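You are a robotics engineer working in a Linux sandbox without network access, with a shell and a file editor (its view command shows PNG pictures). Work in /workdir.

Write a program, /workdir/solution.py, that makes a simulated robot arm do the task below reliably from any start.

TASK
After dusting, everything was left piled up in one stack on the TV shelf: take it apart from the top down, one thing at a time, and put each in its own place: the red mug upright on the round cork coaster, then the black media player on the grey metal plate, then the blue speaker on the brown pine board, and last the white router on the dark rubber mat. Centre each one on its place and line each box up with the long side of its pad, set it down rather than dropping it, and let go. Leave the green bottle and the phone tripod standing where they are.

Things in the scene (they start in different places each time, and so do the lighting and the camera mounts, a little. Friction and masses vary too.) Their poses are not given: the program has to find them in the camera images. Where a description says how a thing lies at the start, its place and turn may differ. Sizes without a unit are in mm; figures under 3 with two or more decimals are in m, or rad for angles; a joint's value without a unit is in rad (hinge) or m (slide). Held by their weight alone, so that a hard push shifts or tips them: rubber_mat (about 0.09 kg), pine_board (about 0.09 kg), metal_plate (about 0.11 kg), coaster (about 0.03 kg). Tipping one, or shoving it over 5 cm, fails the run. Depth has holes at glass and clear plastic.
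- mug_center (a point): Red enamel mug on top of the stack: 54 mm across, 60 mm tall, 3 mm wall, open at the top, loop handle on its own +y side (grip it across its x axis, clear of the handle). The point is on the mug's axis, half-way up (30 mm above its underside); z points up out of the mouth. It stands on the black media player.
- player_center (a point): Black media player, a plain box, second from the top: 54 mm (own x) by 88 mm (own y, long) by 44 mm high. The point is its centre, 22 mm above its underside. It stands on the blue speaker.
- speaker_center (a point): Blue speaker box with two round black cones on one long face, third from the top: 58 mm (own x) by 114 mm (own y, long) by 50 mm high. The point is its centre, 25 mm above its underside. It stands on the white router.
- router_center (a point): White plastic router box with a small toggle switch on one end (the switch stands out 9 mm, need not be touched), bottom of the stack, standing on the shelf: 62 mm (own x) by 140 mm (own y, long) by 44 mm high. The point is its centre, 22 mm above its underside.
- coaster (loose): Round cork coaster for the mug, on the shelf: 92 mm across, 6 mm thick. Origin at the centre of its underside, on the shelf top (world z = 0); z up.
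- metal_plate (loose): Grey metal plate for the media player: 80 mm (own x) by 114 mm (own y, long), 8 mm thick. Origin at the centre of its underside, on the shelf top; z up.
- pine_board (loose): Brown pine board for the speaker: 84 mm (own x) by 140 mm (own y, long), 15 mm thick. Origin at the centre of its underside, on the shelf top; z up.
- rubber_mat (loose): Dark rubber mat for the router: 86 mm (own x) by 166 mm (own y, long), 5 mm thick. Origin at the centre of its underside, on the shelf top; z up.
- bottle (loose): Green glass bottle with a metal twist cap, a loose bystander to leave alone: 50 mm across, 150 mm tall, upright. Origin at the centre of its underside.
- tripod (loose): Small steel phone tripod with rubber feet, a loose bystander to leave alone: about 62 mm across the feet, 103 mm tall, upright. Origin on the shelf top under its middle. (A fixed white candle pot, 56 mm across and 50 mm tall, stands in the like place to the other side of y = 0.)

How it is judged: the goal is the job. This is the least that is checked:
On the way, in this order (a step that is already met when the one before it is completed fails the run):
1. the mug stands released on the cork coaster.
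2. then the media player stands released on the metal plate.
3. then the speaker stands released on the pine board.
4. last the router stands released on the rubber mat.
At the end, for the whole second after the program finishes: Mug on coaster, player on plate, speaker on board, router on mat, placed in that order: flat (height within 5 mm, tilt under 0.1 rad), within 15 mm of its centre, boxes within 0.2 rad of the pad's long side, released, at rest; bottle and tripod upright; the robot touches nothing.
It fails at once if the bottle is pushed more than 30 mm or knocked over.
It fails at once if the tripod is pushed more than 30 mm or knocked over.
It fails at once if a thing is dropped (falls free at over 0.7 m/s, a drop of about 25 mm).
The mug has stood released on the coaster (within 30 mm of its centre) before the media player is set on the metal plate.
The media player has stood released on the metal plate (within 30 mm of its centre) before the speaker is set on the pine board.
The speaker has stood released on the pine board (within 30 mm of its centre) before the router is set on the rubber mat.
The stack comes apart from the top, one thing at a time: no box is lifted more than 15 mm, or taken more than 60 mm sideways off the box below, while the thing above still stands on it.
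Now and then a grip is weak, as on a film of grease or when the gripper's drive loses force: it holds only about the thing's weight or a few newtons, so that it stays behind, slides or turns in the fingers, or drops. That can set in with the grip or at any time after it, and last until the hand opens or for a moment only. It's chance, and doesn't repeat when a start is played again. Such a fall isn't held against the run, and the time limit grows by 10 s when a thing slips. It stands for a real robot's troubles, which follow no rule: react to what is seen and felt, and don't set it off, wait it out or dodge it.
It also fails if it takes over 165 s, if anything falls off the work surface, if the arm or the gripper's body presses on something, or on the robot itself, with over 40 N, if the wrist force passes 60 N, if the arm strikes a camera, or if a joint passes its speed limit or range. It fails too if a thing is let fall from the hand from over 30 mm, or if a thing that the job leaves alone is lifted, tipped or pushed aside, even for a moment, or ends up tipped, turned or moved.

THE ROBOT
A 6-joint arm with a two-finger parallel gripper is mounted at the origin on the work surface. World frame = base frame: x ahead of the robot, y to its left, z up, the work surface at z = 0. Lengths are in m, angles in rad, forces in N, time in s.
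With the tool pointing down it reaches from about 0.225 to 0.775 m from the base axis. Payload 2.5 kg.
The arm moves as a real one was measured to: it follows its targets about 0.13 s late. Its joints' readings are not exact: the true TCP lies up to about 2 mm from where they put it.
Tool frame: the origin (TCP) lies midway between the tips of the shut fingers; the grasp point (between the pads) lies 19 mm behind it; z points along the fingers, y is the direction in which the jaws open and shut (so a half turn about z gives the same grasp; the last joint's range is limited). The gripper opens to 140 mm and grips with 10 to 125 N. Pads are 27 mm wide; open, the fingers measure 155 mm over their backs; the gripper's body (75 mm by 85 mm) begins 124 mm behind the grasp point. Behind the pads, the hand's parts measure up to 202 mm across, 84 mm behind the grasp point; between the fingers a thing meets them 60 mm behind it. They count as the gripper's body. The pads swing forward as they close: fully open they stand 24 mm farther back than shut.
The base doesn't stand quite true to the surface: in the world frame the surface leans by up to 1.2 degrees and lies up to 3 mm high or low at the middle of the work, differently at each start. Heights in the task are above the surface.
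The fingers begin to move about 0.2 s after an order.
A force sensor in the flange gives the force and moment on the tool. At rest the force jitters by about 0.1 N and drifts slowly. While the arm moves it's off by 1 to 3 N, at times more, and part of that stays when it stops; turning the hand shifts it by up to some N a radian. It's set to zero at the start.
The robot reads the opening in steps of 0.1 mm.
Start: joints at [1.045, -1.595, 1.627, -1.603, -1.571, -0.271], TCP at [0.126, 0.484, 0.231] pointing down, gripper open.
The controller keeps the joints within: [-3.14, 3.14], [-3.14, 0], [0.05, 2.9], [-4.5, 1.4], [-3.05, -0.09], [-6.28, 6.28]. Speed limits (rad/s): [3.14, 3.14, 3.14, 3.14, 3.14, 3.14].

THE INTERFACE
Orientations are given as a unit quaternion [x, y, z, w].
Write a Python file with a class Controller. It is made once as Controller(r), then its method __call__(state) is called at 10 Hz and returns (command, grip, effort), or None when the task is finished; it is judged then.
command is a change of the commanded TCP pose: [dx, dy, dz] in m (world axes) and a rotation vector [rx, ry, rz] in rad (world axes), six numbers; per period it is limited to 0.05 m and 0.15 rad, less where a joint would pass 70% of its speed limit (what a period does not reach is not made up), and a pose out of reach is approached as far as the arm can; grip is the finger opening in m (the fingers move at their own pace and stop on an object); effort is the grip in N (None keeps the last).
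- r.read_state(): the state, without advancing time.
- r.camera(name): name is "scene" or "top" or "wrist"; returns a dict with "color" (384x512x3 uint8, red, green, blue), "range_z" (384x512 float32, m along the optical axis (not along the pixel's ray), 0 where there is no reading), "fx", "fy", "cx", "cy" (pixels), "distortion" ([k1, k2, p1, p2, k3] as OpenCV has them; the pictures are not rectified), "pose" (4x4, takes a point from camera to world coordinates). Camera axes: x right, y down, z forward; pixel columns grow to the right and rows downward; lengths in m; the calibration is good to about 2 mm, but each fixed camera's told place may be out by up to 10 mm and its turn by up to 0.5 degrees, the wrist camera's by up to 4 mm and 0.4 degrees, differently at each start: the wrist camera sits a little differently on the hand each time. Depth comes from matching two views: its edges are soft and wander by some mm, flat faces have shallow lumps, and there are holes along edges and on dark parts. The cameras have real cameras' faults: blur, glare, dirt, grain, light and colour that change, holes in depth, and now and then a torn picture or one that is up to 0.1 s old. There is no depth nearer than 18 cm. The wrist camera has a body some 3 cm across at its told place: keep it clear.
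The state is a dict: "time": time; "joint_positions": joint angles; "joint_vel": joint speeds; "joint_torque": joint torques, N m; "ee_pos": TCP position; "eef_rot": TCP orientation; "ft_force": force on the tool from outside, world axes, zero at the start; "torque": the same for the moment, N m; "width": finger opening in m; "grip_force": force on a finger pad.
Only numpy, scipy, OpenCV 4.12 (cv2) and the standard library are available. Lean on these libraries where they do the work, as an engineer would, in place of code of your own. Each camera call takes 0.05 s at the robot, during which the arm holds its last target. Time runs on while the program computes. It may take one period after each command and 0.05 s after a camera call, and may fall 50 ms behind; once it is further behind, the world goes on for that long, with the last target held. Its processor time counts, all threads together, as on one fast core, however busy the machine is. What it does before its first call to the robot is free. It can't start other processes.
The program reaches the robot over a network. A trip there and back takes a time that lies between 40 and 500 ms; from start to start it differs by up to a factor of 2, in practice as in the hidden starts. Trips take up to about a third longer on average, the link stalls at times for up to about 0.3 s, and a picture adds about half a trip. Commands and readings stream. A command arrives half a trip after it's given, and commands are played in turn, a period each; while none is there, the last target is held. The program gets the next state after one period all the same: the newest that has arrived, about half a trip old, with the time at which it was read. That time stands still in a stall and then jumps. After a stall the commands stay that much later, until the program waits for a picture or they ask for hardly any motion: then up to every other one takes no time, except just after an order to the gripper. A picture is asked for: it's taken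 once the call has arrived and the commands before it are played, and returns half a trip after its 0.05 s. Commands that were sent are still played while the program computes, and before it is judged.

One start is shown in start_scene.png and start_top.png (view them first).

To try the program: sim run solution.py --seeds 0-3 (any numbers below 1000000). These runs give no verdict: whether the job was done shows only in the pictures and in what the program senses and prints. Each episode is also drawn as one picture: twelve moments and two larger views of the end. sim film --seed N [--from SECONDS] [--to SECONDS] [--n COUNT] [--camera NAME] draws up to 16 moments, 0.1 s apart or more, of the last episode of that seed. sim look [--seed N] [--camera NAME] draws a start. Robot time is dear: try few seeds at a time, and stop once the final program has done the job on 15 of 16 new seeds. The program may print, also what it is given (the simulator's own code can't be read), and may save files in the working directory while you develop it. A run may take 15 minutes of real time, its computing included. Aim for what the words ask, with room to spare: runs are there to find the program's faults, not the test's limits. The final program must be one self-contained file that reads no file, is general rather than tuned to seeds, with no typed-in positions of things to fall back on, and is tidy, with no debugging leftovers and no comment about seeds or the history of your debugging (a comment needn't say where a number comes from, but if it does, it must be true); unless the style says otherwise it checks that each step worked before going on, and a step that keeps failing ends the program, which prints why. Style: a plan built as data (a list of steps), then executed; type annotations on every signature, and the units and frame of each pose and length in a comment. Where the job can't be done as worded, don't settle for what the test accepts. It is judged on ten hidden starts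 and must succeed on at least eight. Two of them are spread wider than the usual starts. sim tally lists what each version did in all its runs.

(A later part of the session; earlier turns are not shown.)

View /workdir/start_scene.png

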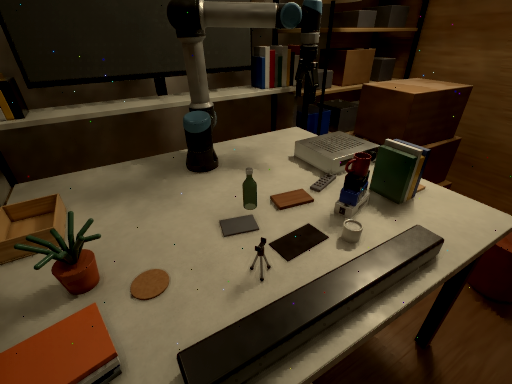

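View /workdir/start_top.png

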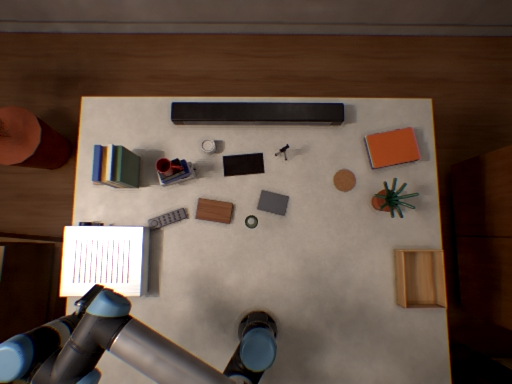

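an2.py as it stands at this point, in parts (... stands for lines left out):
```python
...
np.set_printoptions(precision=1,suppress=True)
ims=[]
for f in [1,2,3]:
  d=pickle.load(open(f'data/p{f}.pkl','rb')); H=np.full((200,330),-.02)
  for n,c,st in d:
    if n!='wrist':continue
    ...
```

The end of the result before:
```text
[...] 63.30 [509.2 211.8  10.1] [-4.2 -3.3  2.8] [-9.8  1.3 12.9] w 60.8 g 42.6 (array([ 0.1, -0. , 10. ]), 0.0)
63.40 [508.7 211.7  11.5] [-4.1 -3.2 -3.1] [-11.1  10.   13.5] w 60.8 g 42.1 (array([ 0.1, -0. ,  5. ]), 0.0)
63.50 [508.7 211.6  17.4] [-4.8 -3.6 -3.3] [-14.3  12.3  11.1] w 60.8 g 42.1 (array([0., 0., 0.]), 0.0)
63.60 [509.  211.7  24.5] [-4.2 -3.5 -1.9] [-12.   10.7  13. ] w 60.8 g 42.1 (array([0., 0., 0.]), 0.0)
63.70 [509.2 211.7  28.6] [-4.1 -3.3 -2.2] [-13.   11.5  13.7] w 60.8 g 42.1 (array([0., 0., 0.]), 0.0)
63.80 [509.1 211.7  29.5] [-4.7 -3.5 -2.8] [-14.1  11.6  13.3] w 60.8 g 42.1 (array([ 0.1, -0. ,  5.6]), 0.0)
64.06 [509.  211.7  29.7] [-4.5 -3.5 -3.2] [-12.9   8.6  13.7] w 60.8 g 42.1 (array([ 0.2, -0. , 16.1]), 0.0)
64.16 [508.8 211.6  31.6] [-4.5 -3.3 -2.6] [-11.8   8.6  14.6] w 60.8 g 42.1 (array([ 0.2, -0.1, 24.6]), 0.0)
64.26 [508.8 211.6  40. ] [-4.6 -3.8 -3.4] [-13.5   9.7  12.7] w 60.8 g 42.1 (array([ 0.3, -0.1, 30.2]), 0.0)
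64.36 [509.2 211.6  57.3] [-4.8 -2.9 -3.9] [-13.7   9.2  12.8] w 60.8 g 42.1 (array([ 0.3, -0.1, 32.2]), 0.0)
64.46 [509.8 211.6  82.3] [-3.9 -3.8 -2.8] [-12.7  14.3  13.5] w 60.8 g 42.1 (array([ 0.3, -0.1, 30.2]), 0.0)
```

```bash
cd /workdir; cp solution.py proto.py; cat > solution.py <<'E'
"""Take the stack on the TV shelf apart and put each thing on its own pad.

The wrist camera surveys the shelf; then, for each thing from the top down, the arm
locates it, grips it, carries it low and around the other things, sets it down by
touch and looks at the result.  PLAN, near the end, lists the steps.

Units are m, rad, N and s.  A pose is a 4x4 matrix.  Frames:
  world  the robot's base frame;
  shelf  the world frame levelled so that the shelf top is z = 0 (measured by the survey);
  tool   origin at the TCP, z along the fingers, y across the jaws, the camera on the +x side;
  thing  origin at the centre of its underside, z up, y along its long side (mug: to the handle).
Poses and points are in the shelf frame unless a comment says otherwise.
"""
from __future__ import annotations

from collections import Counter
from dataclasses import dataclass
from itertools import dropwhile, product
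from typing import Any, Callable, Generator, Iterable, Optional

import cv2
import numpy as np
from scipy import ndimage, optimize, sparse
from scipy.sparse.csgraph import dijkstra
from scipy.spatial.transform import Rotation, Slerp

cv2.setNumThreads(1)

Array = np.ndarray
Picture = dict[str, Any]
Command = tuple[Array, float, float]  # TCP step (m, rad; world axes), opening (m), effort (N)
Motion = Generator[Command, None, Any]
Check = Callable[[], None]


class StepFailed(Exception):
    """A step did not do what it should; the message says why."""


class Bump(StepFailed):
    """The hand, or the thing in it, met something."""


@dataclass(frozen=True)
class Shape:
    """A box or an upright cylinder; sizes in m along its own x, y and z."""
    name: str
    width: float
    length: float
    height: float
    round: bool = False


MUG = Shape("mug", 0.054, 0.054, 0.060, round=True)
PLAYER = Shape("media player", 0.054, 0.088, 0.044)
SPEAKER = Shape("speaker", 0.058, 0.114, 0.050)
ROUTER = Shape("router", 0.062, 0.140, 0.044)
STACK = (MUG, PLAYER, SPEAKER, ROUTER)  # from the top down
PAD_OF = {
    MUG: Shape("cork coaster", 0.092, 0.092, 0.006, round=True),
    PLAYER: Shape("metal plate", 0.080, 0.114, 0.008),
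    SPEAKER: Shape("pine board", 0.084, 0.140, 0.015),
    ROUTER: Shape("rubber mat", 0.086, 0.166, 0.005),
}
BYSTANDERS = (Shape("bottle", 0.050, 0.050, 0.150, round=True),
              Shape("tripod", 0.062, 0.062, 0.103, round=True))
MUG_WALL = 0.003  # m
MUG_FLOOR = 0.004  # m, the inside of the bottom above the underside
HANDLE_REACH = 0.036  # m, how far the handle stands out from the wall


def stack_level(thing: Shape) -> float:
    """Height (m) of the thing's underside while it is in the stack."""
    return sum(below.height for below in STACK[STACK.index(thing) + 1:])


# ---------------------------------------------------------------- geometry

def make_pose(position: Iterable[float] = (0, 0, 0), rotation: Optional[Rotation] = None) -> Array:
    """Pose from a position (m) and a rotation, both in the parent frame."""
    pose = np.eye(4)
    pose[:3, 3] = position
    if rotation is not None:
        pose[:3, :3] = rotation.as_matrix()
    return pose


def rotation_of(pose: Array) -> Rotation:
    return Rotation.from_matrix(pose[:3, :3])


def yaw_of(pose: Array) -> float:
    """Turn (rad) about the parent's z axis, read from the pose's y axis."""
    return float(np.arctan2(-pose[0, 1], pose[1, 1]))


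def tilt_of(pose: Array) -> float:
    """Angle (rad) between the pose's z axis and its parent's."""
    return float(np.arccos(np.clip(pose[2, 2], -1, 1)))


def bearing_of(pose: Array) -> float:
    """Direction (rad) in which the pose lies from the robot's base."""
    return float(np.arctan2(pose[1, 3], pose[0, 3]))


def wrap(angle: float, period: float = 2 * np.pi) -> float:
    """The angle (rad) brought within half a period (rad) of zero."""
    return (angle + period / 2) % period - period / 2


def upright(position: Iterable[float], yaw: float) -> Array:
    """Pose of a thing that stands at a position (m), turned by yaw (rad)."""
    return make_pose(position, Rotation.from_euler("z", yaw))


def hand_down(position: Iterable[float], heading: float) -> Array:
    """Tool pose at a position (m), pointing down, with the camera towards heading (rad)."""
    return make_pose(position, Rotation.from_euler("xz", [np.pi, heading]))


def raised(pose: Array, height: float) -> Array:
    """The pose moved up by height (m)."""
    return make_pose((0, 0, height)) @ pose


def transform(pose: Array, points: Array) -> Array:
    """Points (m) taken from the pose's own frame to its parent frame."""
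    return points @ pose[:3, :3].T + pose[:3, 3]


def levelling(normal: Array) -> Rotation:
    """The shortest turn that takes the normal to +z."""
    return Rotation.align_vectors([[0, 0, 1]], [normal])[0]


def fit_plane(points: Array, bands: Iterable[float]) -> tuple[Array, Array]:
    """Centre (m) and upward normal of a plane, refitted to the points within each band (m)."""
    centre, normal = np.median(points, axis=0), np.array([0.0, 0.0, 1.0])
    for band in bands:
        near = points[np.abs((points - centre) @ normal) < band]
        if len(near) < 20:
            break
        centre = near.mean(axis=0)
        normal = np.linalg.eigh(np.cov(near.T))[1][:, 0]
        normal = np.copysign(1, normal[2]) * normal
    return centre, normal


def fit_rectangle(xy: Array) -> tuple[Array, float, float, float]:
    """Centre (m), yaw (rad), width and length (m) of the rectangle that the points (m) fill."""
    yaw = np.radians(cv2.minAreaRect(xy.astype(np.float32))[2])
    axes = upright((0, 0, 0), yaw)[:2, :2]
    low, high = np.percentile(xy @ axes, [2, 98], axis=0)
    size = (high - low) / 0.96
    return axes @ (low + high) / 2, yaw + np.pi / 2 * (size[0] > size[1]), size.min(), size.max()


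def square(size: int) -> Array:
    return np.ones((size, size), np.uint8)


def regions(mask: Array, least: int, thinnest: int = 1) -> list[Array]:
    """Connected parts of the mask with enough pixels, after cutting off what is too thin (pixels)."""
    mask = cv2.morphologyEx(mask.astype(np.uint8), cv2.MORPH_OPEN, square(thinnest))
    count, labels, stats, _ = cv2.connectedComponentsWithStats(mask)
    return [labels == i for i in range(1, count) if stats[i, cv2.CC_STAT_AREA] >= least]


# ---------------------------------------------------------------- seeing

def pixel_rays(picture: Picture) -> Array:
    """Each pixel's point at 1 m of range, in the camera frame, the lens distortion undone."""
    rows, columns = picture["range_z"].shape
    matrix = np.array([[picture["fx"], 0, picture["cx"]], [0, picture["fy"], picture["cy"]], [0, 0, 1]])
    pixels = np.dstack(np.meshgrid(np.arange(columns), np.arange(rows))).astype(np.float32)
    flat = cv2.undistortPoints(pixels.reshape(-1, 1, 2), matrix, np.asarray(picture["distortion"]))
    return np.dstack([flat.reshape(rows, columns, 2), np.ones((rows, columns), np.float32)])


class View:
    """One wrist picture as 3-D points, levelled on the shelf top that it shows."""

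    def __init__(self, picture: Picture, rays: Array, camera: Array) -> None:
        """rays: from pixel_rays; camera: its pose as the arm's readings have it."""
        depth = picture["range_z"]
        self.depth = np.where(depth > 0, depth, cv2.medianBlur(depth, 3))  # m
        self.color = picture["color"]
        self.valid = self.depth > 0
        jump = cv2.morphologyEx(self.depth, cv2.MORPH_GRADIENT, square(3))
        self.solid = self.valid & (jump < 0.02)  # leaves out readings smeared across edges
        local = rays * self.depth[..., None]  # m, camera frame
        sample = transform(camera, local[::4, ::4][self.valid[::4, ::4]])
        sample = sample[np.abs(sample[:, 2]) < 0.025]
        if len(sample) < 200:
            raise StepFailed("the wrist camera does not show the shelf")
        centre, self.normal = fit_plane(sample, (0.01, 0.006, 0.004, 0.0025, 0.002, 0.002))
        altitude = (camera[:3, 3] - centre) @ self.normal  # m, camera above the shelf top
        self.floor = camera[2, 3] - altitude  # m, where the arm's readings put the shelf top here
        self.camera = make_pose((*camera[:2, 3], altitude), levelling(self.normal) * rotation_of(camera))
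        self.points = transform(self.camera, local).astype(np.float32)  # m
        self.points[~self.valid] = (0, 0, -1)
        self.height = cv2.medianBlur(np.ascontiguousarray(self.points[..., 2]), 5)  # m


def find_pads(view: View) -> dict[Shape, Array]:
    """Poses of the pads that the view shows whole, told apart by thickness and outline."""
    found = {}
    for region in regions((view.height > 0.0028) & (view.height < 0.02), 500, 7):
        thickness = np.median(view.height[region])
        top = region & view.valid & (view.height > thickness / 2)
        centre, yaw, width, length = fit_rectangle(view.points[top][:, :2])
        for pad in PAD_OF.values():
            spread = 0.93 if pad.round else 1.0  # a disc's points thin out towards its sides
            misfit = max(abs(width - spread * pad.width), abs(length - spread * pad.length))
            if misfit < 0.006 and abs(thickness - pad.height) < 0.0018:
                found[pad] = upright((*centre, 0), yaw)
    return found


def find_box(view: View, box: Shape) -> Optional[Array]:
    """Pose of the box, known by the size of its top face; None if the view does not show that."""
    steps = cv2.morphologyEx(view.height, cv2.MORPH_GRADIENT, square(5))
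    for patch in regions(view.valid & (view.height > 0.03) & (steps < 0.006), 300, 3):
        centre, normal = fit_plane(view.points[patch], (0.02, 0.006, 0.003, 0.002))
        if normal[2] < 0.75:
            continue
        face = make_pose(centre, levelling(normal).inv())
        points = transform(np.linalg.inv(face), view.points)  # m, the face's frame
        for top in regions(view.valid & (np.abs(points[..., 2]) < 0.008), 500, 5):
            if not (top & patch).any():
                continue
            middle, yaw, width, length = fit_rectangle(points[top][:, :2])
            if abs(width - box.width + 0.002) < 0.005 and abs(length - box.length + 0.003) < 0.008:
                return face @ upright((*middle, -box.height), yaw)
    return None


def surface_distance(thing: Shape, points: Array) -> Array:
    """Distance (m) of points (m, the thing's frame) from the surfaces that show from above."""
    if thing is not MUG:
        beyond = np.maximum(np.abs(points[:, :2]) - (thing.width / 2, thing.length / 2), 0)
        return np.hypot(np.linalg.norm(beyond, axis=1), points[:, 2] - thing.height)
    outward = np.linalg.norm(points[:, :2], axis=1) - (MUG.width - MUG_WALL) / 2
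    along = points[:, 2] - np.clip(points[:, 2], 0, MUG.height - MUG_WALL / 2)
    wall = np.abs(np.hypot(outward, along) - MUG_WALL / 2)
    return np.minimum(wall, np.hypot(np.maximum(outward, 0), points[:, 2] - MUG_FLOOR))


def fit_thing(thing: Shape, points: Array, guesses: Iterable[Array], free: list[int]) -> tuple[Array, float]:
    """The pose that lays the thing's surfaces best on the points (m), and the share that fit.

    Each guess may move along its own x, y, z (free: 0, 1, 2) and turn about them (3, 4, 5).
    """
    points = points[::len(points) // 600 + 1].astype(float)

    def moved(guess: Array, values: Array) -> Array:
        change = np.zeros(6)
        change[free] = values
        return guess @ make_pose(change[:3], Rotation.from_rotvec(change[3:] / 0.04))

    def misfit(values: Array, guess: Array) -> Array:
        return surface_distance(thing, transform(np.linalg.inv(moved(guess, values)), points))

    fits = [(optimize.least_squares(misfit, np.zeros(len(free)), args=(guess,), loss="cauchy",
                                    f_scale=0.002, x_scale=0.005, ftol=1e-4, max_nfev=30), guess)
            for guess in guesses]
    fit, guess = min(fits, key=lambda pair: pair[0].cost)
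    return moved(guess, fit.x), float(np.mean(fit.fun < 0.003))


def find_mug(view: View) -> Optional[Array]:
    """Pose of the mug, a red cup with its mouth up; None if the view does not show that."""
    color = cv2.blur(view.color, (3, 3)).astype(np.float32)
    red = view.valid & (view.height > 0.025) & (color[..., 0] > 1.25 * color[..., 1:].max(axis=2))
    radius = MUG.width / 2
    for region in regions(cv2.dilate(red.astype(np.uint8), square(5)), 400):
        seen = view.points[region & red]
        level = np.percentile(seen[:, 2], 95)
        middle = np.median(seen[seen[:, 2] > level - 0.012, :2], axis=0)
        near = view.points[view.valid & (np.linalg.norm(view.points[..., :2] - middle, axis=2) < 0.085)]
        cup = near[(np.linalg.norm(near[:, :2] - middle, axis=1) < radius + 0.008)
                   & (near[:, 2] > level - MUG.height + 0.002)]
        if len(cup) < 300:
            continue
        pose, share = fit_thing(MUG, cup, [upright((*middle, level - MUG.height), 0)], [0, 1, 2, 3, 4])
        local = transform(np.linalg.inv(pose), near)  # m, the mug's frame
        reach, height = np.linalg.norm(local[:, :2], axis=1), local[:, 2]
        rim = local[(np.abs(reach - radius) < 0.005) & (np.abs(height - MUG.height) < 0.006)]
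        sectors = np.unique(np.floor(np.arctan2(rim[:, 1], rim[:, 0]) * 6 / np.pi))
        local = transform(np.linalg.inv(pose), seen)
        reach = np.linalg.norm(local[:, :2], axis=1)
        handle = local[(reach > radius + 0.008) & (reach < radius + HANDLE_REACH) & (local[:, 2] > 0.025)]
        if share > 0.6 and len(sectors) >= 9 and len(handle) > 20 and tilt_of(pose) < 0.6:
            x, y, _ = np.median(handle, axis=0)
            return pose @ upright((0, 0, 0), np.arctan2(-x, y))
    return None


def find_held(view: View, thing: Shape, expected: Array) -> Optional[Array]:
    """Pose of the gripped thing, which can have slid and turned only in the plane of the pads."""
    points = view.points[view.solid]
    x, y, z = transform(np.linalg.inv(expected), points).T
    points = points[(np.abs(x) < thing.width / 2 - 0.005) & (np.abs(y) < thing.length / 2 + 0.005)
                    & (z > (-0.03 if thing is MUG else 0.002)) & (z < thing.height + 0.03)]
    if len(points) < 150:
        return None
    pivot = make_pose((0, 0, thing.height / 2))
    guesses = [expected @ pivot @ make_pose((0, 0, -sunk), Rotation.from_euler("x", turn)) @ np.linalg.inv(pivot)
               for sunk, turn in ((0, 0), (0.02, 0), (0.01, 0.4), (0.01, -0.4))]
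    for tried in (guesses[:1], guesses):
        pose, share = fit_thing(thing, points, tried, [1, 2, 3])
        if share > 0.85:
            break
    return pose if share > 0.5 else None


def camera_bias(readings: list[tuple[int, Array, View]], count: int) -> tuple[Array, Array]:
    """Split xy readings (index of what was read, value, view) into the count true values and
    an error along the camera's own x and y, which turns with the hand."""
    design = np.vstack([np.hstack([np.kron(np.eye(count)[index], np.eye(2)), view.camera[:2, :2]])
                        for index, _, view in readings]
                       + [0.2 * np.eye(2, 2 * count + 2, 2 * count)])  # no error unless it shows
    values = np.concatenate([value for _, value, _ in readings] + [np.zeros(2)])
    solution = np.linalg.lstsq(design, values, rcond=None)[0]
    return solution[:-2].reshape(count, 2), solution[-2:]


# ---------------------------------------------------------------- keeping clear

CELL = 0.004  # m, side of a map cell
MAP_CORNER = np.array([0.05, -0.72])  # m, xy
MAP_CELLS = (230, 360)
CELL_XY = MAP_CORNER + (np.dstack(np.indices(MAP_CELLS)) + 0.5) * CELL  # m, each cell's centre
UNSEEN_HEIGHT = 0.16  # m, what an area that no view shows is taken to hold


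def cells_of(points: Array) -> tuple[Array, Array]:
    """Row and column of the map cell under each point (m)."""
    index = np.clip((points[..., :2] - MAP_CORNER) / CELL, 0, np.subtract(MAP_CELLS, 1)).astype(int)
    return index[..., 0], index[..., 1]


def grown(image: Array, margin: float) -> Array:
    """The map with everything in it widened by margin (m)."""
    size = 2 * round(margin / CELL) + 1
    return cv2.dilate(image, cv2.getStructuringElement(cv2.MORPH_ELLIPSE, (size, size)))


def height_map(views: list[View]) -> Array:
    """Height (m) of the highest thing over each map cell."""
    heights, unseen = np.zeros(MAP_CELLS, np.float32), np.ones(MAP_CELLS, bool)
    for view in views:
        points = view.points[view.solid & (view.depth > 0.26)]  # the fingers are nearer
        np.maximum.at(heights, cells_of(points), points[:, 2])
        unseen[cells_of(points)] = False
    heights = np.minimum(heights, cv2.dilate(cv2.medianBlur(heights, 3), square(3)))
    # Glass and thin legs give no depth: a small tall patch stands for the whole bystander.
    for region, bystander in product(regions(heights > 0.07, 6), BYSTANDERS):
        if region.sum() * CELL ** 2 < 0.003 and abs(heights[region].max() - bystander.height) < 0.02:
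            disc = np.linalg.norm(CELL_XY - CELL_XY[region].mean(axis=0), axis=2) < bystander.width / 2
            heights[disc] = np.maximum(heights[disc], bystander.height)
    heights[ndimage.distance_transform_edt(unseen) * CELL > 0.02] = UNSEEN_HEIGHT
    return heights


def lattice(low: Iterable[float], high: Iterable[float], pitch: float = 0.008) -> Array:
    """Points (m) on the faces of the block between two corners (m), at most pitch (m) apart."""
    axes = [np.linspace(a, b, int(np.ceil((b - a) / pitch)) + 1) for a, b in zip(low, high)]
    shell = np.ones([len(axis) for axis in axes], bool)
    shell[1:-1, 1:-1, 1:-1] = False
    return np.stack(np.meshgrid(*axes, indexing="ij"), axis=-1)[shell]


def thing_points(thing: Shape) -> Array:
    """Points (m, the thing's frame) that outline it."""
    x, y = thing.width / 2, thing.length / 2
    points = lattice((-x, -y, 0), (x, y, thing.height))
    if thing is MUG:
        points[:, :2] *= x / np.maximum(np.linalg.norm(points[:, :2], axis=1, keepdims=True), x)
        points = np.vstack([points, lattice((-0.006, y, 0.008), (0.006, y + HANDLE_REACH, 0.055))])
    return points


def footprint(thing: Shape, pose: Array) -> Array:
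    """Mask (0 or 1) of the map cells that the thing covers at a pose."""
    rows, columns = cells_of(transform(pose, thing_points(thing)))
    outline = cv2.convexHull(np.column_stack([columns, rows]).astype(np.int32))
    return cv2.fillConvexPoly(np.zeros(MAP_CELLS, np.uint8), outline, 1)


def tip_setback(opening: float) -> float:
    """How far (m) the finger tips, which swing on links, stand behind the TCP at an opening (m)."""
    return 0.1 - float(np.sqrt(0.1 ** 2 - (opening / 2 - 0.005) ** 2))


def hand_points(opening: float) -> Array:
    """Points (m, tool frame) that outline the fingers, their links, the body and the camera."""
    tip, jaw = -tip_setback(opening), opening / 2
    half = np.vstack([lattice((-0.014, jaw, tip - 0.06), (0.014, jaw + 0.009, tip)),
                      lattice((-0.015, jaw, -0.16), (0.015, max(jaw + 0.032, 0.066), tip - 0.058), 0.012),
                      lattice((-0.04, 0, -0.25), (0.04, 0.045, -0.14), 0.016),
                      lattice((0.05, 0, -0.25), (0.1, 0.03, -0.2), 0.016)])
    return np.vstack([half, half * (1, -1, 1)])


def reachable(tool: Array) -> bool:
    """Whether the arm has a tool pose within reach with its elbow still bent."""
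    x, y, z = transform(tool, np.array([0, 0, -0.346]))  # m, the wrist's centre
    out = np.sqrt(max(x ** 2 + y ** 2 - 0.133 ** 2, 0)) - 0.1  # m, from the shoulder
    return bool(out > 0.12 and np.hypot(out, z - 0.163) < 0.8)


class Room:
    """The free room above a level, as sideways distances to what reaches up to each height."""
    LAYER = 0.005  # m
    COMFORT = 0.02  # m, a gap that counts as wide enough

    def __init__(self, heights: Array, level: float) -> None:
        """heights: the map (m); level (m): that of the support, which is no obstacle."""
        self.lowest = level + 0.007
        self.distance = CELL * np.array([
            cv2.distanceTransform((heights < z).astype(np.uint8), cv2.DIST_L2, 5) - 0.5
            for z in np.arange(self.lowest, 0.27, self.LAYER)])

    def gaps(self, points: Array) -> Array:
        """Sideways distance (m) from each point (m) to the nearest obstacle."""
        layers = np.clip((points[:, 2] - self.lowest) / self.LAYER - 1, 0, len(self.distance) - 1)
        return self.distance[(layers.astype(int), *cells_of(points))]

    def crowding(self, points: Array) -> float:
        """0 with room all round; about 1 for each point (m) that touches something."""
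        return float(np.sum(np.maximum(1 - self.gaps(points) / self.COMFORT, 0) ** 3))


GRIP_DEPTH = 0.036  # m, how far the finger tips reach below a thing's top
CARRY_GAP = GRIP_DEPTH + 0.006  # m, under a carried thing: it snags nothing however far it slides
TURN_LENGTH = 0.18  # m of travel that count as much as 1 rad of turn


@dataclass(frozen=True)
class Grasp:
    hold: Array  # tool pose in the thing's frame
    goal: Array  # the thing's pose on its pad
    opening: float  # m, on the way in and out
    turn: float  # rad, the thing's yaw on its pad less its yaw where it is picked up


def hold_pose(thing: Shape, side: float, lean: float, shift: float) -> Array:
    """Tool pose (the thing's frame) across its width, the camera towards its y axis times side,
    leaning by lean (rad) about the jaw axis, shift (m) from its middle along its y axis."""
    tip = 0.019 - tip_setback(thing.width)  # m, ahead of the grasp point
    height = thing.height - GRIP_DEPTH + tip * np.cos(lean) + 0.0135 * abs(np.sin(lean))
    leaning = make_pose(rotation=Rotation.from_euler("y", lean))
    return hand_down((0, shift, height), side * np.pi / 2) @ leaning @ make_pose((0, 0, 0.019))


def choose_grasp(thing: Shape, pose: Array, pad: Array, heights: Array, arm: Arm) -> Grasp:
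    """The plainest grasp that leaves the hand room both at the thing's pose and on the pad."""
    level = PAD_OF[thing].height
    here, there = Room(heights, transform(pose, thing_points(thing))[:, 2].min()), Room(heights, level)
    if thing.round:
        turns, shifts = np.linspace(-np.pi, np.pi, 17), (0.0,)
    else:
        least = wrap(yaw_of(pad) - yaw_of(pose), np.pi)
        turns, shifts = (least, least - np.copysign(np.pi, least)), (0.0, -0.01, 0.01, -0.02, 0.02)
    goals = [upright((*pad[:2, 3], level), yaw_of(pose) + turn) for turn in turns]
    goal_costs = [there.crowding(transform(goal, thing_points(thing))) + 0.15 * abs(turn)
                  for goal, turn in zip(goals, turns)]
    options = []
    for spare, spare_cost in ((0.024, 0.0), (0.014, 0.4)):  # m, the opening beyond the thing's width
        hand = hand_points(thing.width + spare)
        for side, lean, shift in product((1, -1), (0.0, -0.25, 0.25, -0.5, 0.5), shifts):
            hold = hold_pose(thing, side, lean, shift)
            pick, body = pose @ hold, transform(hold, hand)
            twist = arm.last_joint(pick)
            if abs(twist) > arm.MAX_TWIST or not reachable(raised(pick, 0.1)):
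                continue
            cost = (here.crowding(transform(pose, body)) + spare_cost + 2 * abs(lean) + (shift / 0.008) ** 2
                    + 0.05 * abs(twist - arm.last_joint(arm.target)) + 0.02 * abs(twist))
            for goal, turn, goal_cost in zip(goals, turns, goal_costs):
                place = goal @ hold
                if (abs(twist - turn + bearing_of(place) - bearing_of(pick)) < arm.MAX_TWIST
                        and reachable(raised(place, 0.1))):
                    options.append((cost + goal_cost + there.crowding(transform(goal, body)),
                                    Grasp(hold, goal, thing.width + spare, turn)))
    if not options:
        raise StepFailed(f"the {thing.name} or its pad is out of reach")
    return min(options, key=lambda option: option[0])[1]


def needed_heights(heights: Array, underside: Array, xy: Array, yaw: float) -> Array:
    """Height (m) at each xy (m) at which a load, turned by yaw (rad), just clears the map.

    underside: the load's lowest points (m, the thing's frame).
    """
    turned = transform(upright((0, 0, 0), yaw), underside)
    return (heights[cells_of(xy[..., None, :] + turned[:, :2])] - turned[:, 2]).max(axis=-1)


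def cheapest_path(cost: Array, spacing: Array, start: Array, end: Array) -> Array:
    """Indices along the cheapest way through a 3-D grid of costs per m; spacing in m."""
    ids = np.arange(cost.size).reshape(cost.shape)
    edges = []
    for offset in product((-1, 0, 1), repeat=3):
        if offset > (0, 0, 0):
            a = tuple(slice(max(-d, 0), n - max(d, 0)) for d, n in zip(offset, cost.shape))
            b = tuple(slice(max(d, 0), n - max(-d, 0)) for d, n in zip(offset, cost.shape))
            edges.append(((cost[a] + cost[b]) * np.linalg.norm(spacing * offset), ids[a], ids[b]))
    weights, tails, heads = (np.concatenate([part.ravel() for part in parts]) for parts in zip(*edges))
    graph = sparse.csr_matrix((weights, (tails, heads)), shape=(cost.size, cost.size))
    following = dijkstra(graph, directed=False, indices=ids[tuple(end)], return_predecessors=True)[1]
    path = [ids[tuple(start)]]
    while following[path[-1]] >= 0:
        path.append(following[path[-1]])
    return np.column_stack(np.unravel_index(path, cost.shape))


def rounded(path: Array, radius: float) -> tuple[Array, Array]:
    """The path (m) in even small steps, its corners rounded by radius (m), and the way (m) along it."""
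    way = np.concatenate([[0], np.cumsum(np.linalg.norm(np.diff(path, axis=0), axis=1) + 1e-6)])
    even = np.linspace(0, way[-1], int(way[-1] / 0.003) + 4)
    path = np.column_stack([np.interp(even, way, column) for column in path.T])
    reach = len(path) - 1
    mirrored = np.pad(path, ((reach, reach), (0, 0)), "reflect", reflect_type="odd")  # pins both ends
    return ndimage.gaussian_filter1d(mirrored, min(radius / 0.003, reach / 4), axis=0)[reach:-reach], even


def plan_carry(thing: Shape, hold: Array, start: Array, end: Array, turn: float, heights: Array) -> list[Array]:
    """Poses of the thing, one each period, from start to end while it turns by turn (rad).

    The way goes low and around things rather than over them, so that a slip does little harm.
    """
    load = np.vstack([thing_points(thing) - (0, 0, CARRY_GAP),
                      transform(hold, hand_points(thing.width)) - (0, 0, 0.015)])
    load = load[np.argsort(load[:, 2])]
    underside = load[np.unique(np.round(load[:, :2] / 0.012), axis=0, return_index=True)[1]]
    ends = np.array([(*start[:2, 3], 0), (*end[:2, 3], turn * TURN_LENGTH)])  # m: x, y, turn
    spacing = np.array([0.016, 0.016, 0.26 * TURN_LENGTH])
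    spare = np.array([0.2, 0.16, np.pi / 2 * TURN_LENGTH])
    low, high = ends.min(axis=0) - spare, ends.max(axis=0) + spare
    xs, ys, turns = (np.arange(a, b, step) for a, b, step in zip(low, high, spacing))
    grid = np.dstack(np.meshgrid(xs, ys, indexing="ij"))
    wide = grown(heights, 0.028)
    needed = np.dstack([needed_heights(wide, underside, grid, yaw_of(start) + t / TURN_LENGTH) for t in turns])
    radius = np.linalg.norm(grid, axis=2, keepdims=True)
    cost = 1 + (needed / 0.05) ** 2 + 30 * ((radius < 0.3) | (radius > 0.74))
    nodes = cheapest_path(cost, spacing, *np.round((ends - low) / spacing).astype(int))
    flat, way = rounded(np.vstack([ends[0], low + spacing * nodes[1:-1], ends[1]]), 0.025)

    near = grown(heights, 0.012)
    z = np.array([needed_heights(near, underside, p[:2], yaw_of(start) + p[2] / TURN_LENGTH) for p in flat])
    z = (z - 2 * np.abs(way[:, None] - way)).max(axis=1)  # ramps in place of steps
    path, way = rounded(np.vstack([(*ends[0], start[2, 3]), np.column_stack([flat, z]),
                                   (*ends[1], end[2, 3])]), 0.008)

    top_speed, acceleration = 0.22, 0.8  # m/s, m/s^2
    bend = np.linalg.norm(np.gradient(np.gradient(path, way, axis=0), way, axis=0), axis=1)
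    squared = np.minimum(top_speed ** 2, acceleration / (bend + 1e-6))
    squared[[0, -1]] = 0
    speed = np.sqrt((squared + 2 * acceleration * np.abs(way[:, None] - way)).min(axis=1))
    times = np.concatenate([[0], np.cumsum(2 * np.diff(way) / (speed[1:] + speed[:-1]))])
    ticks = np.arange(PERIOD, times[-1] + PERIOD, PERIOD)
    return [upright((x, y, z), yaw_of(start) + t / TURN_LENGTH)
            for x, y, t, z in zip(*(np.interp(ticks, times, column) for column in path.T))]


# ---------------------------------------------------------------- moving

PERIOD = 0.1  # s
FULL_OPENING = 0.14  # m
EFFORT = 22.0  # N: holds the things with a wide margin, yet lets one slide before the wrist is overloaded


def unchecked() -> None:
    """The check of a move that needs none."""


class Arm:
    """Turns tool poses (shelf frame) into the robot's stream of small steps."""
    MAX_TWIST = 4.2  # rad, of the last joint at a grasp; the rest of its range is left for the carry

    def __init__(self, state: dict[str, Any]) -> None:
        self.state = state
        self.shelf = np.eye(4)  # the shelf frame's pose in the world frame
        self.opening = FULL_OPENING  # m, as last ordered
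        self.target = self.pose()  # the tool pose last ordered

    def pose(self) -> Array:
        """The tool pose last read."""
        world = make_pose(self.state["ee_pos"], Rotation.from_quat(self.state["eef_rot"]))
        return np.linalg.inv(self.shelf) @ world

    def force(self) -> Array:
        """Force on the tool (N, world axes)."""
        return np.asarray(self.state["ft_force"], float)

    def last_joint(self, tool: Array) -> float:
        """About where the last joint (rad) will stand after the shortest turn to a tool pose."""
        now = self.pose()
        return (self.state["joint_positions"][5] - wrap(yaw_of(tool) - yaw_of(now))
                + bearing_of(tool) - bearing_of(now))

    def set_shelf(self, shelf: Array) -> None:
        """Work from now on in the frame that has this pose in the world frame."""
        self.target = np.linalg.inv(shelf) @ self.shelf @ self.target
        self.shelf = shelf

    def guard(self, limit: float = 10.0) -> Check:
        """A check that raises Bump once the force has changed by limit (N) from what it is now."""
        rest = self.force()

        def check() -> None:
            change = np.linalg.norm(self.force() - rest)
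            if change > limit:
                raise Bump(f"the hand met something with {change:.0f} N")
        return check

    def step(self, pose: Array) -> Motion:
        """Order a nearby tool pose and let one period pass."""
        old, new = self.shelf @ self.target, self.shelf @ pose
        turn = (rotation_of(new) * rotation_of(old).inv()).as_rotvec()
        self.target = pose
        yield np.concatenate([new[:3, 3] - old[:3, 3], turn]), self.opening, EFFORT

    def follow(self, poses: Iterable[Array], check: Check) -> Motion:
        """Order one tool pose each period; on a bump, take back the steps not yet made."""
        for pose in poses:
            yield from self.step(pose)
            try:
                check()
            except Bump:
                yield from self.move(raised(self.pose(), 0.001), 0.3, brisk=True)
                raise

    def move(self, goal: Array, speed: float = 0.25, check: Check = unchecked, brisk: bool = False) -> Motion:
        """Go straight to a tool pose at a mean speed (m/s), easing in and out."""
        start = self.target
        rotations = Slerp([0, 1], Rotation.concatenate([rotation_of(start), rotation_of(goal)]))
        shift = goal[:3, 3] - start[:3, 3]
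        distance = np.linalg.norm(shift)
        angle = (rotation_of(goal) * rotation_of(start).inv()).magnitude()
        swing = abs(bearing_of(goal) - bearing_of(start))
        seconds = max(distance / speed, angle / 0.9, (angle + swing) / 1.3, 0 if brisk else 2 * np.sqrt(distance))
        shares = (1 - np.cos(np.linspace(0, np.pi, int(seconds / PERIOD) + 2)[1:])) / 2
        yield from self.follow((make_pose(start[:3, 3] + s * shift, rotations(s)) for s in shares), check)

    def settle(self, check: Check = unchecked) -> Motion:
        """Wait until the arm stands at its target; make up what the robot cut from the steps."""
        still, read_at = 0, self.state["time"]
        for _ in range(50):
            yield from self.follow([self.target], check)
            if self.state["time"] == read_at:
                continue
            read_at = self.state["time"]
            still = still + 1 if np.abs(self.state["joint_vel"]).max() < 0.012 else 0
            error = np.linalg.inv(self.pose()) @ self.target
            if still and np.linalg.norm(error[:3, 3]) < 0.001 and rotation_of(error).magnitude() < 0.005:
                return
            if still >= 10:
                goal, self.target, still = self.target, self.pose(), 0
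                yield from self.move(goal, 0.1, check)
        raise StepFailed("the arm does not reach its target")

    def go(self, goal: Array, speed: float = 0.25, check: Check = unchecked) -> Motion:
        """Move to a tool pose at a mean speed (m/s) and come to rest there."""
        yield from self.move(goal, speed, check)
        yield from self.settle(check)

    def touch_down(self, reach: float) -> Motion:
        """Creep down by at most reach (m) until something bears the load; returns whether it does."""
        rest, lowest = self.force()[2], self.target[2, 3] - reach
        for _ in range(80):
            if self.force()[2] - rest > 3.0:
                yield from self.step(raised(self.target, 0.0003))
                return True
            if self.target[2, 3] < lowest:
                break
            lead = self.pose()[2, 3] - self.target[2, 3]  # m; the contact force grows with it
            yield from self.step(raised(self.target, -np.clip(0.0009 - lead, 0, 0.0003)))
        return False

    def grip(self, opening: float) -> Motion:
        """Order an opening (m) and wait until the fingers have reached it or have stopped."""
        self.opening = opening
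        start = last = self.state
        for _ in range(40):
            yield from self.step(self.target)
            now = self.state
            begun = abs(now["width"] - start["width"]) > 0.002 or now["time"] > start["time"] + 1.2
            stopped = now["time"] > last["time"] + PERIOD / 2 and abs(now["width"] - last["width"]) < 0.0003
            if abs(now["width"] - opening) < 0.002 or (begun and stopped):
                return
            last = now


# ---------------------------------------------------------------- the job

# Survey stops: TCP x, y (m) and the camera's heading (rad).  Opposite headings show the camera's error.
SURVEY = ((0.47, 0.25, 0.0), (0.49, -0.02, 0.0), (0.47, -0.29, 0.0), (0.53, -0.17, 3.1), (0.53, 0.17, 3.1))
WIDER_SURVEY = ((0.42, 0.36, 1.6), (0.6, 0.25, 0.3), (0.64, -0.05, 0.0), (0.56, -0.33, -0.4), (0.38, -0.3, -1.6),
                (0.36, 0.0, 0.0))
SURVEY_HEIGHT = 0.33  # m, of the TCP
TRAVEL_HEIGHT = 0.235  # m, of the TCP: the empty hand clears everything


class Job:
    """What is known of the scene, and the actions that the plan's steps name."""

    def __init__(self, robot: Any) -> None:
        self.robot = robot
        self.arm = Arm(robot.read_state())
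        self.rays: Optional[Array] = None
        self.mount = np.eye(4)  # the wrist camera's true pose in its told frame
        self.scenery = np.zeros(MAP_CELLS, np.float32)  # m, height map without the things taken off the stack
        self.stack_cells = np.zeros(MAP_CELLS, np.uint8)  # where those things stood
        self.taken: set[Shape] = set()
        self.pads: dict[Shape, Array] = {}  # each pad's pose
        self.poses: dict[Shape, Array] = {}  # where each thing last stood, or is to be looked for
        self.floor = 0.0  # m, View.floor at the last look
        self.grasp: Optional[Grasp] = None
        self.hold: Optional[Array] = None  # tool pose in the frame of the thing in the hand

    def picture(self) -> Picture:
        picture = self.robot.camera("wrist")
        if self.rays is None:
            self.rays = pixel_rays(picture)
        return picture

    def view(self, picture: Picture) -> View:
        return View(picture, self.rays, np.linalg.inv(self.arm.shelf) @ picture["pose"] @ self.mount)

    def obstacles(self, thing: Shape) -> Array:
        """Height map (m) of all but the thing."""
        heights = self.scenery
        for other in self.taken - {thing}:
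            top = np.float32(self.poses[other][2, 3] + other.height)
            heights = np.maximum(heights, footprint(other, self.poses[other]) * top)
        return heights

    def rise(self, height: float = TRAVEL_HEIGHT) -> Motion:
        """Take the hand straight up until the TCP is at height (m)."""
        if self.arm.target[2, 3] < height - 0.001:
            yield from self.arm.move(raised(self.arm.target, height - self.arm.target[2, 3]))

    def survey(self, _: Optional[Shape]) -> Motion:
        """Find the shelf top, the camera's error, the pads, the stack and all that is in the way."""
        yield from self.rise(SURVEY_HEIGHT)
        pictures, missing = [], {MUG, *PAD_OF.values()}
        for count, (x, y, heading) in enumerate(SURVEY + WIDER_SURVEY):
            if count >= len(SURVEY) and not missing:
                break
            yield from self.arm.go(hand_down((x, y, SURVEY_HEIGHT), heading))
            pictures.append(self.picture())
            view = self.view(pictures[-1])
            missing -= set(find_pads(view))
            if MUG in missing and find_mug(view) is not None:
                missing.remove(MUG)
        if missing:
            raise StepFailed("not found: " + ", ".join(sorted(shape.name for shape in missing)))
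        views = self.calibrate(pictures)
        sightings = [find_pads(view) for view in views]
        for pad in PAD_OF.values():
            poses = [found[pad] for found in sightings if pad in found]
            if not poses:
                raise StepFailed(f"the {pad.name} was lost from sight")
            yaw = np.angle(sum(np.exp(2j * yaw_of(pose)) for pose in poses)) / 2
            self.pads[pad] = upright(np.median([pose[:3, 3] for pose in poses], axis=0), yaw)
        mug = next((pose for pose in map(find_mug, views) if pose is not None), None)
        if mug is None:
            raise StepFailed("the mug was lost from sight")
        self.poses = {thing: upright((*mug[:2, 3], stack_level(thing)), 0) for thing in STACK}
        self.scenery = height_map(views)

    def calibrate(self, pictures: list[Picture]) -> list[View]:
        """Set the shelf frame and the camera's mount from the pictures; returns their views."""
        views = [self.view(picture) for picture in pictures]
        slope = camera_bias([(0, view.normal[:2], view) for view in views], 1)[0][0]
        tilt = levelling(np.array([*slope, 1.0])).inv()
        below = np.mean([raised(view.camera, view.floor)[:3, 3] - tilt.apply((0, 0, view.camera[2, 3]))
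                         for view in views], axis=0)  # m, a point of the shelf top
        pads = list(PAD_OF.values())
        error = camera_bias([(pads.index(pad), pose[:2, 3], view)
                             for view in views for pad, pose in find_pads(view).items()], len(pads))[1]
        self.arm.set_shelf(self.arm.shelf @ make_pose(below, tilt) @ make_pose(below * (-1, -1, 0)))
        self.mount = self.mount @ make_pose((*-error, 0))
        return [self.view(picture) for picture in pictures]

    def viewpoint(self, thing: Shape, attempt: int) -> Array:
        """Tool pose that puts the camera over the thing: higher and turned at later attempts."""
        x, y, z = self.poses[thing][:3, 3]
        height = max(z + thing.height + 0.08, TRAVEL_HEIGHT + 0.04 * attempt)
        heading = yaw_of(self.arm.target) + np.pi
        unwind = np.copysign(np.pi / 2, self.arm.last_joint(self.arm.target)) if attempt else 0.0
        for turn in (0, 0.8, -0.8, 1.6, -1.6, 2.4, -2.4):
            pose = hand_down((x, y, height), heading + unwind + turn) @ make_pose((-0.06, 0, 0))
            if reachable(pose) and abs(self.arm.last_joint(pose)) < 5.5:
                return pose
        raise StepFailed(f"the {thing.name} is out of reach")

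    def locate(self, thing: Shape) -> Motion:
        """Measure the thing's pose from above."""
        yield from self.rise()
        self.arm.opening = FULL_OPENING
        for attempt in range(3):
            yield from self.arm.go(self.viewpoint(thing, attempt))
            view = self.view(self.picture())
            pose = find_mug(view) if thing is MUG else find_box(view, thing)
            if pose is not None:
                break
        else:
            raise StepFailed(f"the {thing.name} is not to be seen standing upright")
        self.poses[thing], self.floor = pose, view.floor
        for pad, seen in find_pads(view).items():
            if np.linalg.norm(seen[:2, 3] - self.pads[pad][:2, 3]) > 0.005:
                self.pads[pad] = seen
        if thing not in self.taken:
            self.taken.add(thing)
            self.stack_cells |= grown(footprint(thing, pose), 0.012)
            self.scenery = np.where(self.stack_cells, np.minimum(self.scenery, stack_level(thing)), self.scenery)

    def grip(self, thing: Shape) -> Motion:
        """Come down around the thing and close the fingers on it."""
        arm, pose = self.arm, self.poses[thing]
        self.grasp = choose_grasp(thing, pose, self.pads[PAD_OF[thing]], self.obstacles(thing), arm)
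        at = raised(pose @ self.grasp.hold, self.floor)
        arm.opening = self.grasp.opening
        yield from arm.go(raised(at, max(TRAVEL_HEIGHT - at[2, 3], 0.06)))
        yield from arm.grip(self.grasp.opening)
        guard = arm.guard(8.0)
        yield from arm.move(raised(at, 0.05), 0.15, guard)
        yield from arm.go(at, 0.06, guard)
        yield from arm.grip(0.0)
        if abs(arm.state["width"] - thing.width) > 0.006:
            raise StepFailed(f"the fingers stopped at {arm.state['width']:.3f} m, not on the {thing.name}")
        self.hold = self.grasp.hold

    def carrying(self, thing: Shape) -> Check:
        """A check that the thing is still between the fingers and meets nothing."""
        guard = self.arm.guard(12.0)

        def check() -> None:
            if self.arm.state["width"] < thing.width - 0.008:
                self.poses[thing] = self.arm.pose() @ np.linalg.inv(self.hold)
                self.hold = None
                raise StepFailed(f"the {thing.name} slipped out of the fingers")
            guard()
        return check

    def look_in_hand(self, thing: Shape) -> Array:
        """The held thing's pose as the camera sees it; the hold is corrected to match."""
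        for _ in range(2):
            view = self.view(self.picture())
            self.floor = view.floor
            tool = raised(self.arm.target, -view.floor)
            expected = tool @ np.linalg.inv(self.hold)
            seen = find_held(view, thing, expected)
            if seen is not None:
                change = np.linalg.inv(expected) @ seen
                if tilt_of(change) < 0.06 and abs(change[1, 3]) < 0.005:  # then only the height is sure
                    seen = expected @ make_pose((0, 0, change[2, 3]))
                self.hold = np.linalg.inv(seen) @ tool
                return seen
        return expected

    def lift(self, thing: Shape) -> Motion:
        """Raise the thing off its support and see that it has come along."""
        arm, pose = self.arm, self.poses[thing]
        above = upright(pose[:3, 3] + (0, 0, CARRY_GAP), yaw_of(pose))
        check = self.carrying(thing)
        if tilt_of(pose) > 0.05:
            yield from arm.move(raised(arm.target, CARRY_GAP), 0.08, check)
        yield from arm.go(raised(above @ self.hold, self.floor), 0.08, check)
        change = np.linalg.inv(above) @ self.look_in_hand(thing)
        if np.linalg.norm(change[:3, 3]) > 0.006 or tilt_of(change) > 0.12:
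            raise StepFailed(f"the {thing.name} slid in the fingers")
        if arm.state["grip_force"] < EFFORT / 2:
            raise StepFailed(f"the grip on the {thing.name} is weak")

    def carry(self, thing: Shape) -> Motion:
        """Take the thing to just above its pad."""
        arm = self.arm
        start = arm.target @ np.linalg.inv(self.hold)
        path = plan_carry(thing, self.hold, start, raised(self.grasp.goal, CARRY_GAP), self.grasp.turn,
                          self.obstacles(thing))
        check = self.carrying(thing)
        yield from arm.follow((pose @ self.hold for pose in path), check)
        yield from arm.settle(check)

    def lower_onto(self, thing: Shape, place: Array) -> Motion:
        """Lower the held thing to a pose below it until the support bears it."""
        arm = self.arm
        for _ in range(4):
            seen = self.look_in_hand(thing)
            gap = transform(np.linalg.inv(place) @ seen, thing_points(thing))[:, 2].min()  # m
            if gap < 0.001:
                return
            at = raised(place @ self.hold, self.floor)
            if tilt_of(np.linalg.inv(place) @ seen) > 0.06:
                room = Room(self.obstacles(thing), place[2, 3])
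                hand = transform(at, hand_points(self.grasp.opening))
                if room.gaps(hand).min() < 0.004 or hand[:, 2].min() < place[2, 3] or not reachable(at):
                    at = raised(arm.target, -gap)  # no room to level it: it settles when let go
            check = self.carrying(thing)
            try:
                if np.linalg.norm(at[:2, 3] - arm.target[:2, 3]) > 0.003:
                    yield from arm.move(raised(at, max(gap, 0.015)), 0.1, check)
                yield from arm.go(raised(at, 0.002), 0.05, check)
            except Bump:
                yield from arm.settle()
                continue
            if (yield from arm.touch_down(0.006)):
                return
        raise StepFailed(f"the {thing.name} does not come to stand")

    def set_down(self, thing: Shape) -> Motion:
        """Stand the thing on its pad."""
        yield from self.lower_onto(thing, self.grasp.goal)
        self.poses[thing] = self.grasp.goal

    def release(self, thing: Shape) -> Motion:
        """Open the fingers and draw the hand up."""
        yield from self.arm.grip(self.grasp.opening)
        if self.arm.state["width"] < thing.width + 0.006:
            raise StepFailed(f"the fingers do not let go of the {thing.name}")
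        self.hold = None
        yield from self.rise()

    def verify(self, thing: Shape) -> Motion:
        """See that the thing stands flat, centred and lined up on its pad."""
        yield from self.locate(thing)
        pad = PAD_OF[thing]
        error = np.linalg.inv(raised(self.pads[pad], pad.height)) @ self.poses[thing]
        off, skew = np.linalg.norm(error[:2, 3]), 0.0 if thing.round else abs(wrap(yaw_of(error), np.pi))
        report = f"the {thing.name} is {off:.4f} m off the centre of the {pad.name}, {skew:.3f} rad askew"
        if off > 0.008 or skew > 0.1 or abs(error[2, 3]) > 0.005 or tilt_of(error) > 0.09:
            raise StepFailed(f"{report}, {error[2, 3]:.4f} m high and tilted by {tilt_of(error):.3f} rad")
        print(report)

    def recover(self, thing: Optional[Shape]) -> Motion:
        """After a failed step: stand whatever is held on its pad or where it was, and clear away."""
        arm = self.arm
        yield from arm.settle()
        if self.hold is not None:
            start = arm.target @ np.linalg.inv(self.hold)
            place = min((self.poses[thing], self.grasp.goal), key=lambda p: np.linalg.norm(p[:2, 3] - start[:2, 3]))
            try:
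                if np.linalg.norm(place[:2, 3] - start[:2, 3]) > 0.03:
                    path = plan_carry(thing, self.hold, start, raised(place, CARRY_GAP),
                                      wrap(yaw_of(place) - yaw_of(start)), self.obstacles(thing))
                    yield from arm.follow((pose @ self.hold for pose in path), self.carrying(thing))
                    yield from arm.settle()
                yield from self.lower_onto(thing, place)
                self.poses[thing] = place
            except StepFailed:
                if self.hold is not None:
                    raise
        if arm.opening == 0.0:
            yield from self.release(thing)
        yield from self.rise()


# ---------------------------------------------------------------- the plan

@dataclass(frozen=True)
class Step:
    action: Callable[[Job, Any], Motion]
    thing: Optional[Shape] = None

    def __str__(self) -> str:
        return self.action.__name__ + (f" ({self.thing.name})" if self.thing else "")


def steps_for(thing: Optional[Shape]) -> list[Step]:
    """The steps that bring a thing to its pad from wherever it stands; for None, the survey."""
    if thing is None:
        return [Step(Job.survey)]
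    actions = (Job.locate, Job.grip, Job.lift, Job.carry, Job.set_down, Job.release, Job.verify)
    return [Step(action, thing) for action in actions]


PLAN = [step for thing in (None, *STACK) for step in steps_for(thing)]
MAX_FAILURES = 5  # for each thing


class Controller:
    """Runs PLAN; when a step fails, that thing's steps start over."""

    def __init__(self, r: Any) -> None:
        self.job = Job(r)
        self.run = self.execute(list(PLAN))

    def execute(self, steps: list[Step]) -> Motion:
        failures: Counter[Optional[Shape]] = Counter()
        while steps:
            step = steps.pop(0)
            try:
                yield from step.action(self.job, step.thing)
                continue
            except StepFailed as failure:
                print(f"{self.job.arm.state['time']:.1f} s: {step} failed: {failure}")
            failures[step.thing] += 1
            try:
                yield from self.job.recover(step.thing)
            except StepFailed as failure:
                print(f"Stopped: could not recover from {step}: {failure}")
                return
            if failures[step.thing] >= MAX_FAILURES:
                print(f"Stopped: {step} keeps failing")
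                return
            steps = steps_for(step.thing) + list(dropwhile(lambda later: later.thing is step.thing, steps))
        print("Done: everything stands in its place")

    def __call__(self, state: dict[str, Any]) -> Optional[Command]:
        self.job.arm.state = state
        return next(self.run, None)
E
cat > off.py <<'E'
import pickle,time,sys,glob
from solution import *
np.set_printoptions(precision=1,suppress=True,linewidth=200)
d=pickle.load(open(glob.glob('data/r4_*')[0],'rb'))
rays=pixel_rays(d['pics'][0]['c'])
def desc(p): return None if p is None else (p[:3,3]*1e3,round(yaw_of(p),3),round(tilt_of(p),3))
for i,p in enumerate(d['pics']):
    v=View(p['c'],rays,np.linalg.inv(p['shelf'])@p['c']['pose']@p['mount']); t=time.time()
    if p['st']['width']>.13:
        print(i,'mug',desc(find_mug(v)),round(time.time()-t,2),[(b.name,desc(q)) for b in STACK[1:] for q in [find_box(v,b)] if q is not None],round(time.time()-t,2))
    else:
        th=STACK[(i-5)//5]; tip=0.018 if th is MUG else th.height-.036
        hold=hand_down((0,0,tip-tip_setback(th.width)),np.pi/2)
        e=raised(p['target'],-v.floor)@np.linalg.inv(hold); s=find_held(v,th,e)
        print(i,'   held',th.name,desc(None if s is None else np.linalg.inv(e)@s),round(time.time()-t,2))
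        e2=e@make_pose((0,.004,.02),Rotation.from_euler('x',.3)); s=find_held(v,th,e2); print('          pert',desc(None if s is None else np.linalg.inv(e)@s),round(time.time()-t,2))
for f in (1,2,3):
  for n,c,st in pickle.load(open(f'data/p{f}.pkl','rb')):
    if n=='wrist': print(f,desc(find_mug(View(c,rays,c['pose']))))
E
python3 off.py
```

```text
0 mug None 0.06 [] 0.28
1 mug (array([509.2, 200.6, 137.9]), 2.464, 0.137) 0.12 [('media player', (array([ 508.2, -484. ,   30.8]), 1.774, 0.015))] 0.2
2 mug None 0.07 [] 0.11
3 mug None 0.07 [('media player', (array([857. , 322.7,  18.6]), 2.049, 0.021))] 0.14
4 mug (array([513.8, 206.8, 138.1]), 2.387, 0.046) 0.03 [] 0.23
5 mug None 0.05 [] 0.21
6    held mug (array([ 0. , -0.2,  1.3]), 0.0, 0.014) 0.01
          pert (array([-0. ,  3.5,  1.6]), 0.0, 0.032) 0.03
7    held mug (array([-0. , -0.9,  0.8]), 0.0, 0.005) 0.01
          pert (array([-0. ,  3. ,  1.8]), 0.0, 0.079) 0.03
8    held mug (array([-0. , -1. ,  0.9]), 0.0, 0.009) 0.01
          pert (array([ 0., -1.,  1.]), 0.0, 0.004) 0.04
9 mug None 0.05 [('media player', (array([504.6, 206.5,  93.9]), 2.043, 0.003))] 0.16
10 mug (array([364.1, 255.6,   6.3]), 2.421, 0.071) 0.05 [('media player', (array([508.7, 206.4,  93.9]), 2.038, 0.003))] 0.15
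11    held media player (array([0. , 6.4, 0.1]), -0.0, 0.008) 0.01
          pert (array([0. , 1.5, 0.2]), -0.0, 0.008) 0.03
12    held media player (array([ 0. ,  4.4, -0.4]), -0.0, 0.005) 0.01
          pert (array([ 0. ,  5. , -0.4]), 0.0, 0.008) 0.03
13    held media player (array([ 0. ,  4.4, -0.3]), -0.0, 0.011) 0.01
          pert (array([ 0. ,  1.9, -0.3]), 0.0, 0.011) 0.03
14 mug None 0.04 [('media player', (array([ 653.6, -253.1,    8. ]), 0.202, 0.005))] 0.12
15 mug None 0.04 [('speaker', (array([510.1, 209.9,  44. ]), 2.052, 0.005))] 0.14
16    held speaker (array([-0. , 15.1,  0.2]), -0.0, 0.004) 0.01
          pert (array([-0. ,  9. ,  0.2]), 0.0, 0.005) 0.03
17    held speaker (array([-0. , 15. , -0.4]), -0.0, 0.004) 0.01
          pert (array([-0. ,  6.4, -0.4]), -0.0, 0.004) 0.03
18    held speaker (array([ 0. ,  7.5, -0.5]), 0.0, 0.004) 0.01
          pert (array([ 0. ,  6.6, -0.6]), -0.0, 0.004) 0.03
19 mug None 0.01 [('speaker', (array([692.4,  77.2,  15. ]), 0.197, 0.007))] 0.12
20 mug None 0.04 [('media player', (array([687.9,  92.6,  20.9]), 0.215, 0.012)), ('router', (array([509. , 211.8,  -0. ]), 2.028, 0.0))] 0.15
21    held router (array([-0. ,  5.3,  0.3]), -0.0, 0.001) 0.01
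          pert (array([-0. ,  5.5,  0.3]), -0.0, 0.001) 0.03
22    held router (array([ 0. ,  5.3, -0.3]), 0.0, 0.0) 0.01
          pert (array([ 0. , 20.3, -0.3]), 0.0, 0.001) 0.03
23    held router (array([ 0. ,  8.7, -0. ]), -0.0, 0.005) 0.01
          pert (array([ 0. , 24.6, -0.1]), 0.0, 0.003) 0.03
24 mug None 0.01 [('media player', (array([ 652.3, -251.5,    7.9]), 0.156, 0.005)), ('router', (array([ 441. , -145.6,    5.1]), 3.053, 0.001))] 0.08
1 None
1 (array([ 541.3, -132.9,  138.6]), 1.852, 0.055)
1 (array([ 540.4, -137.9,  138.4]), 1.91, 0.035)
1 (array([ 545.4, -135.9,  138.8]), 1.866, 0.045)
1 (array([ 544.6, -137. ,  139.7]), 1.861, 0.065)
2 None
2 (array([ 524.1, -376.8,  137.1]), 2.209, 0.065)
2 (array([ 522.4, -377.9,  138.4]), 2.213, 0.063)
2 (array([ 521.4, -378.5,  139.9]), 2.231, 0.033)
2 None
3 None
3 None
3 None
3 (array([512.1, 204.5, 136. ]), 2.46, 0.072)
3 None
```

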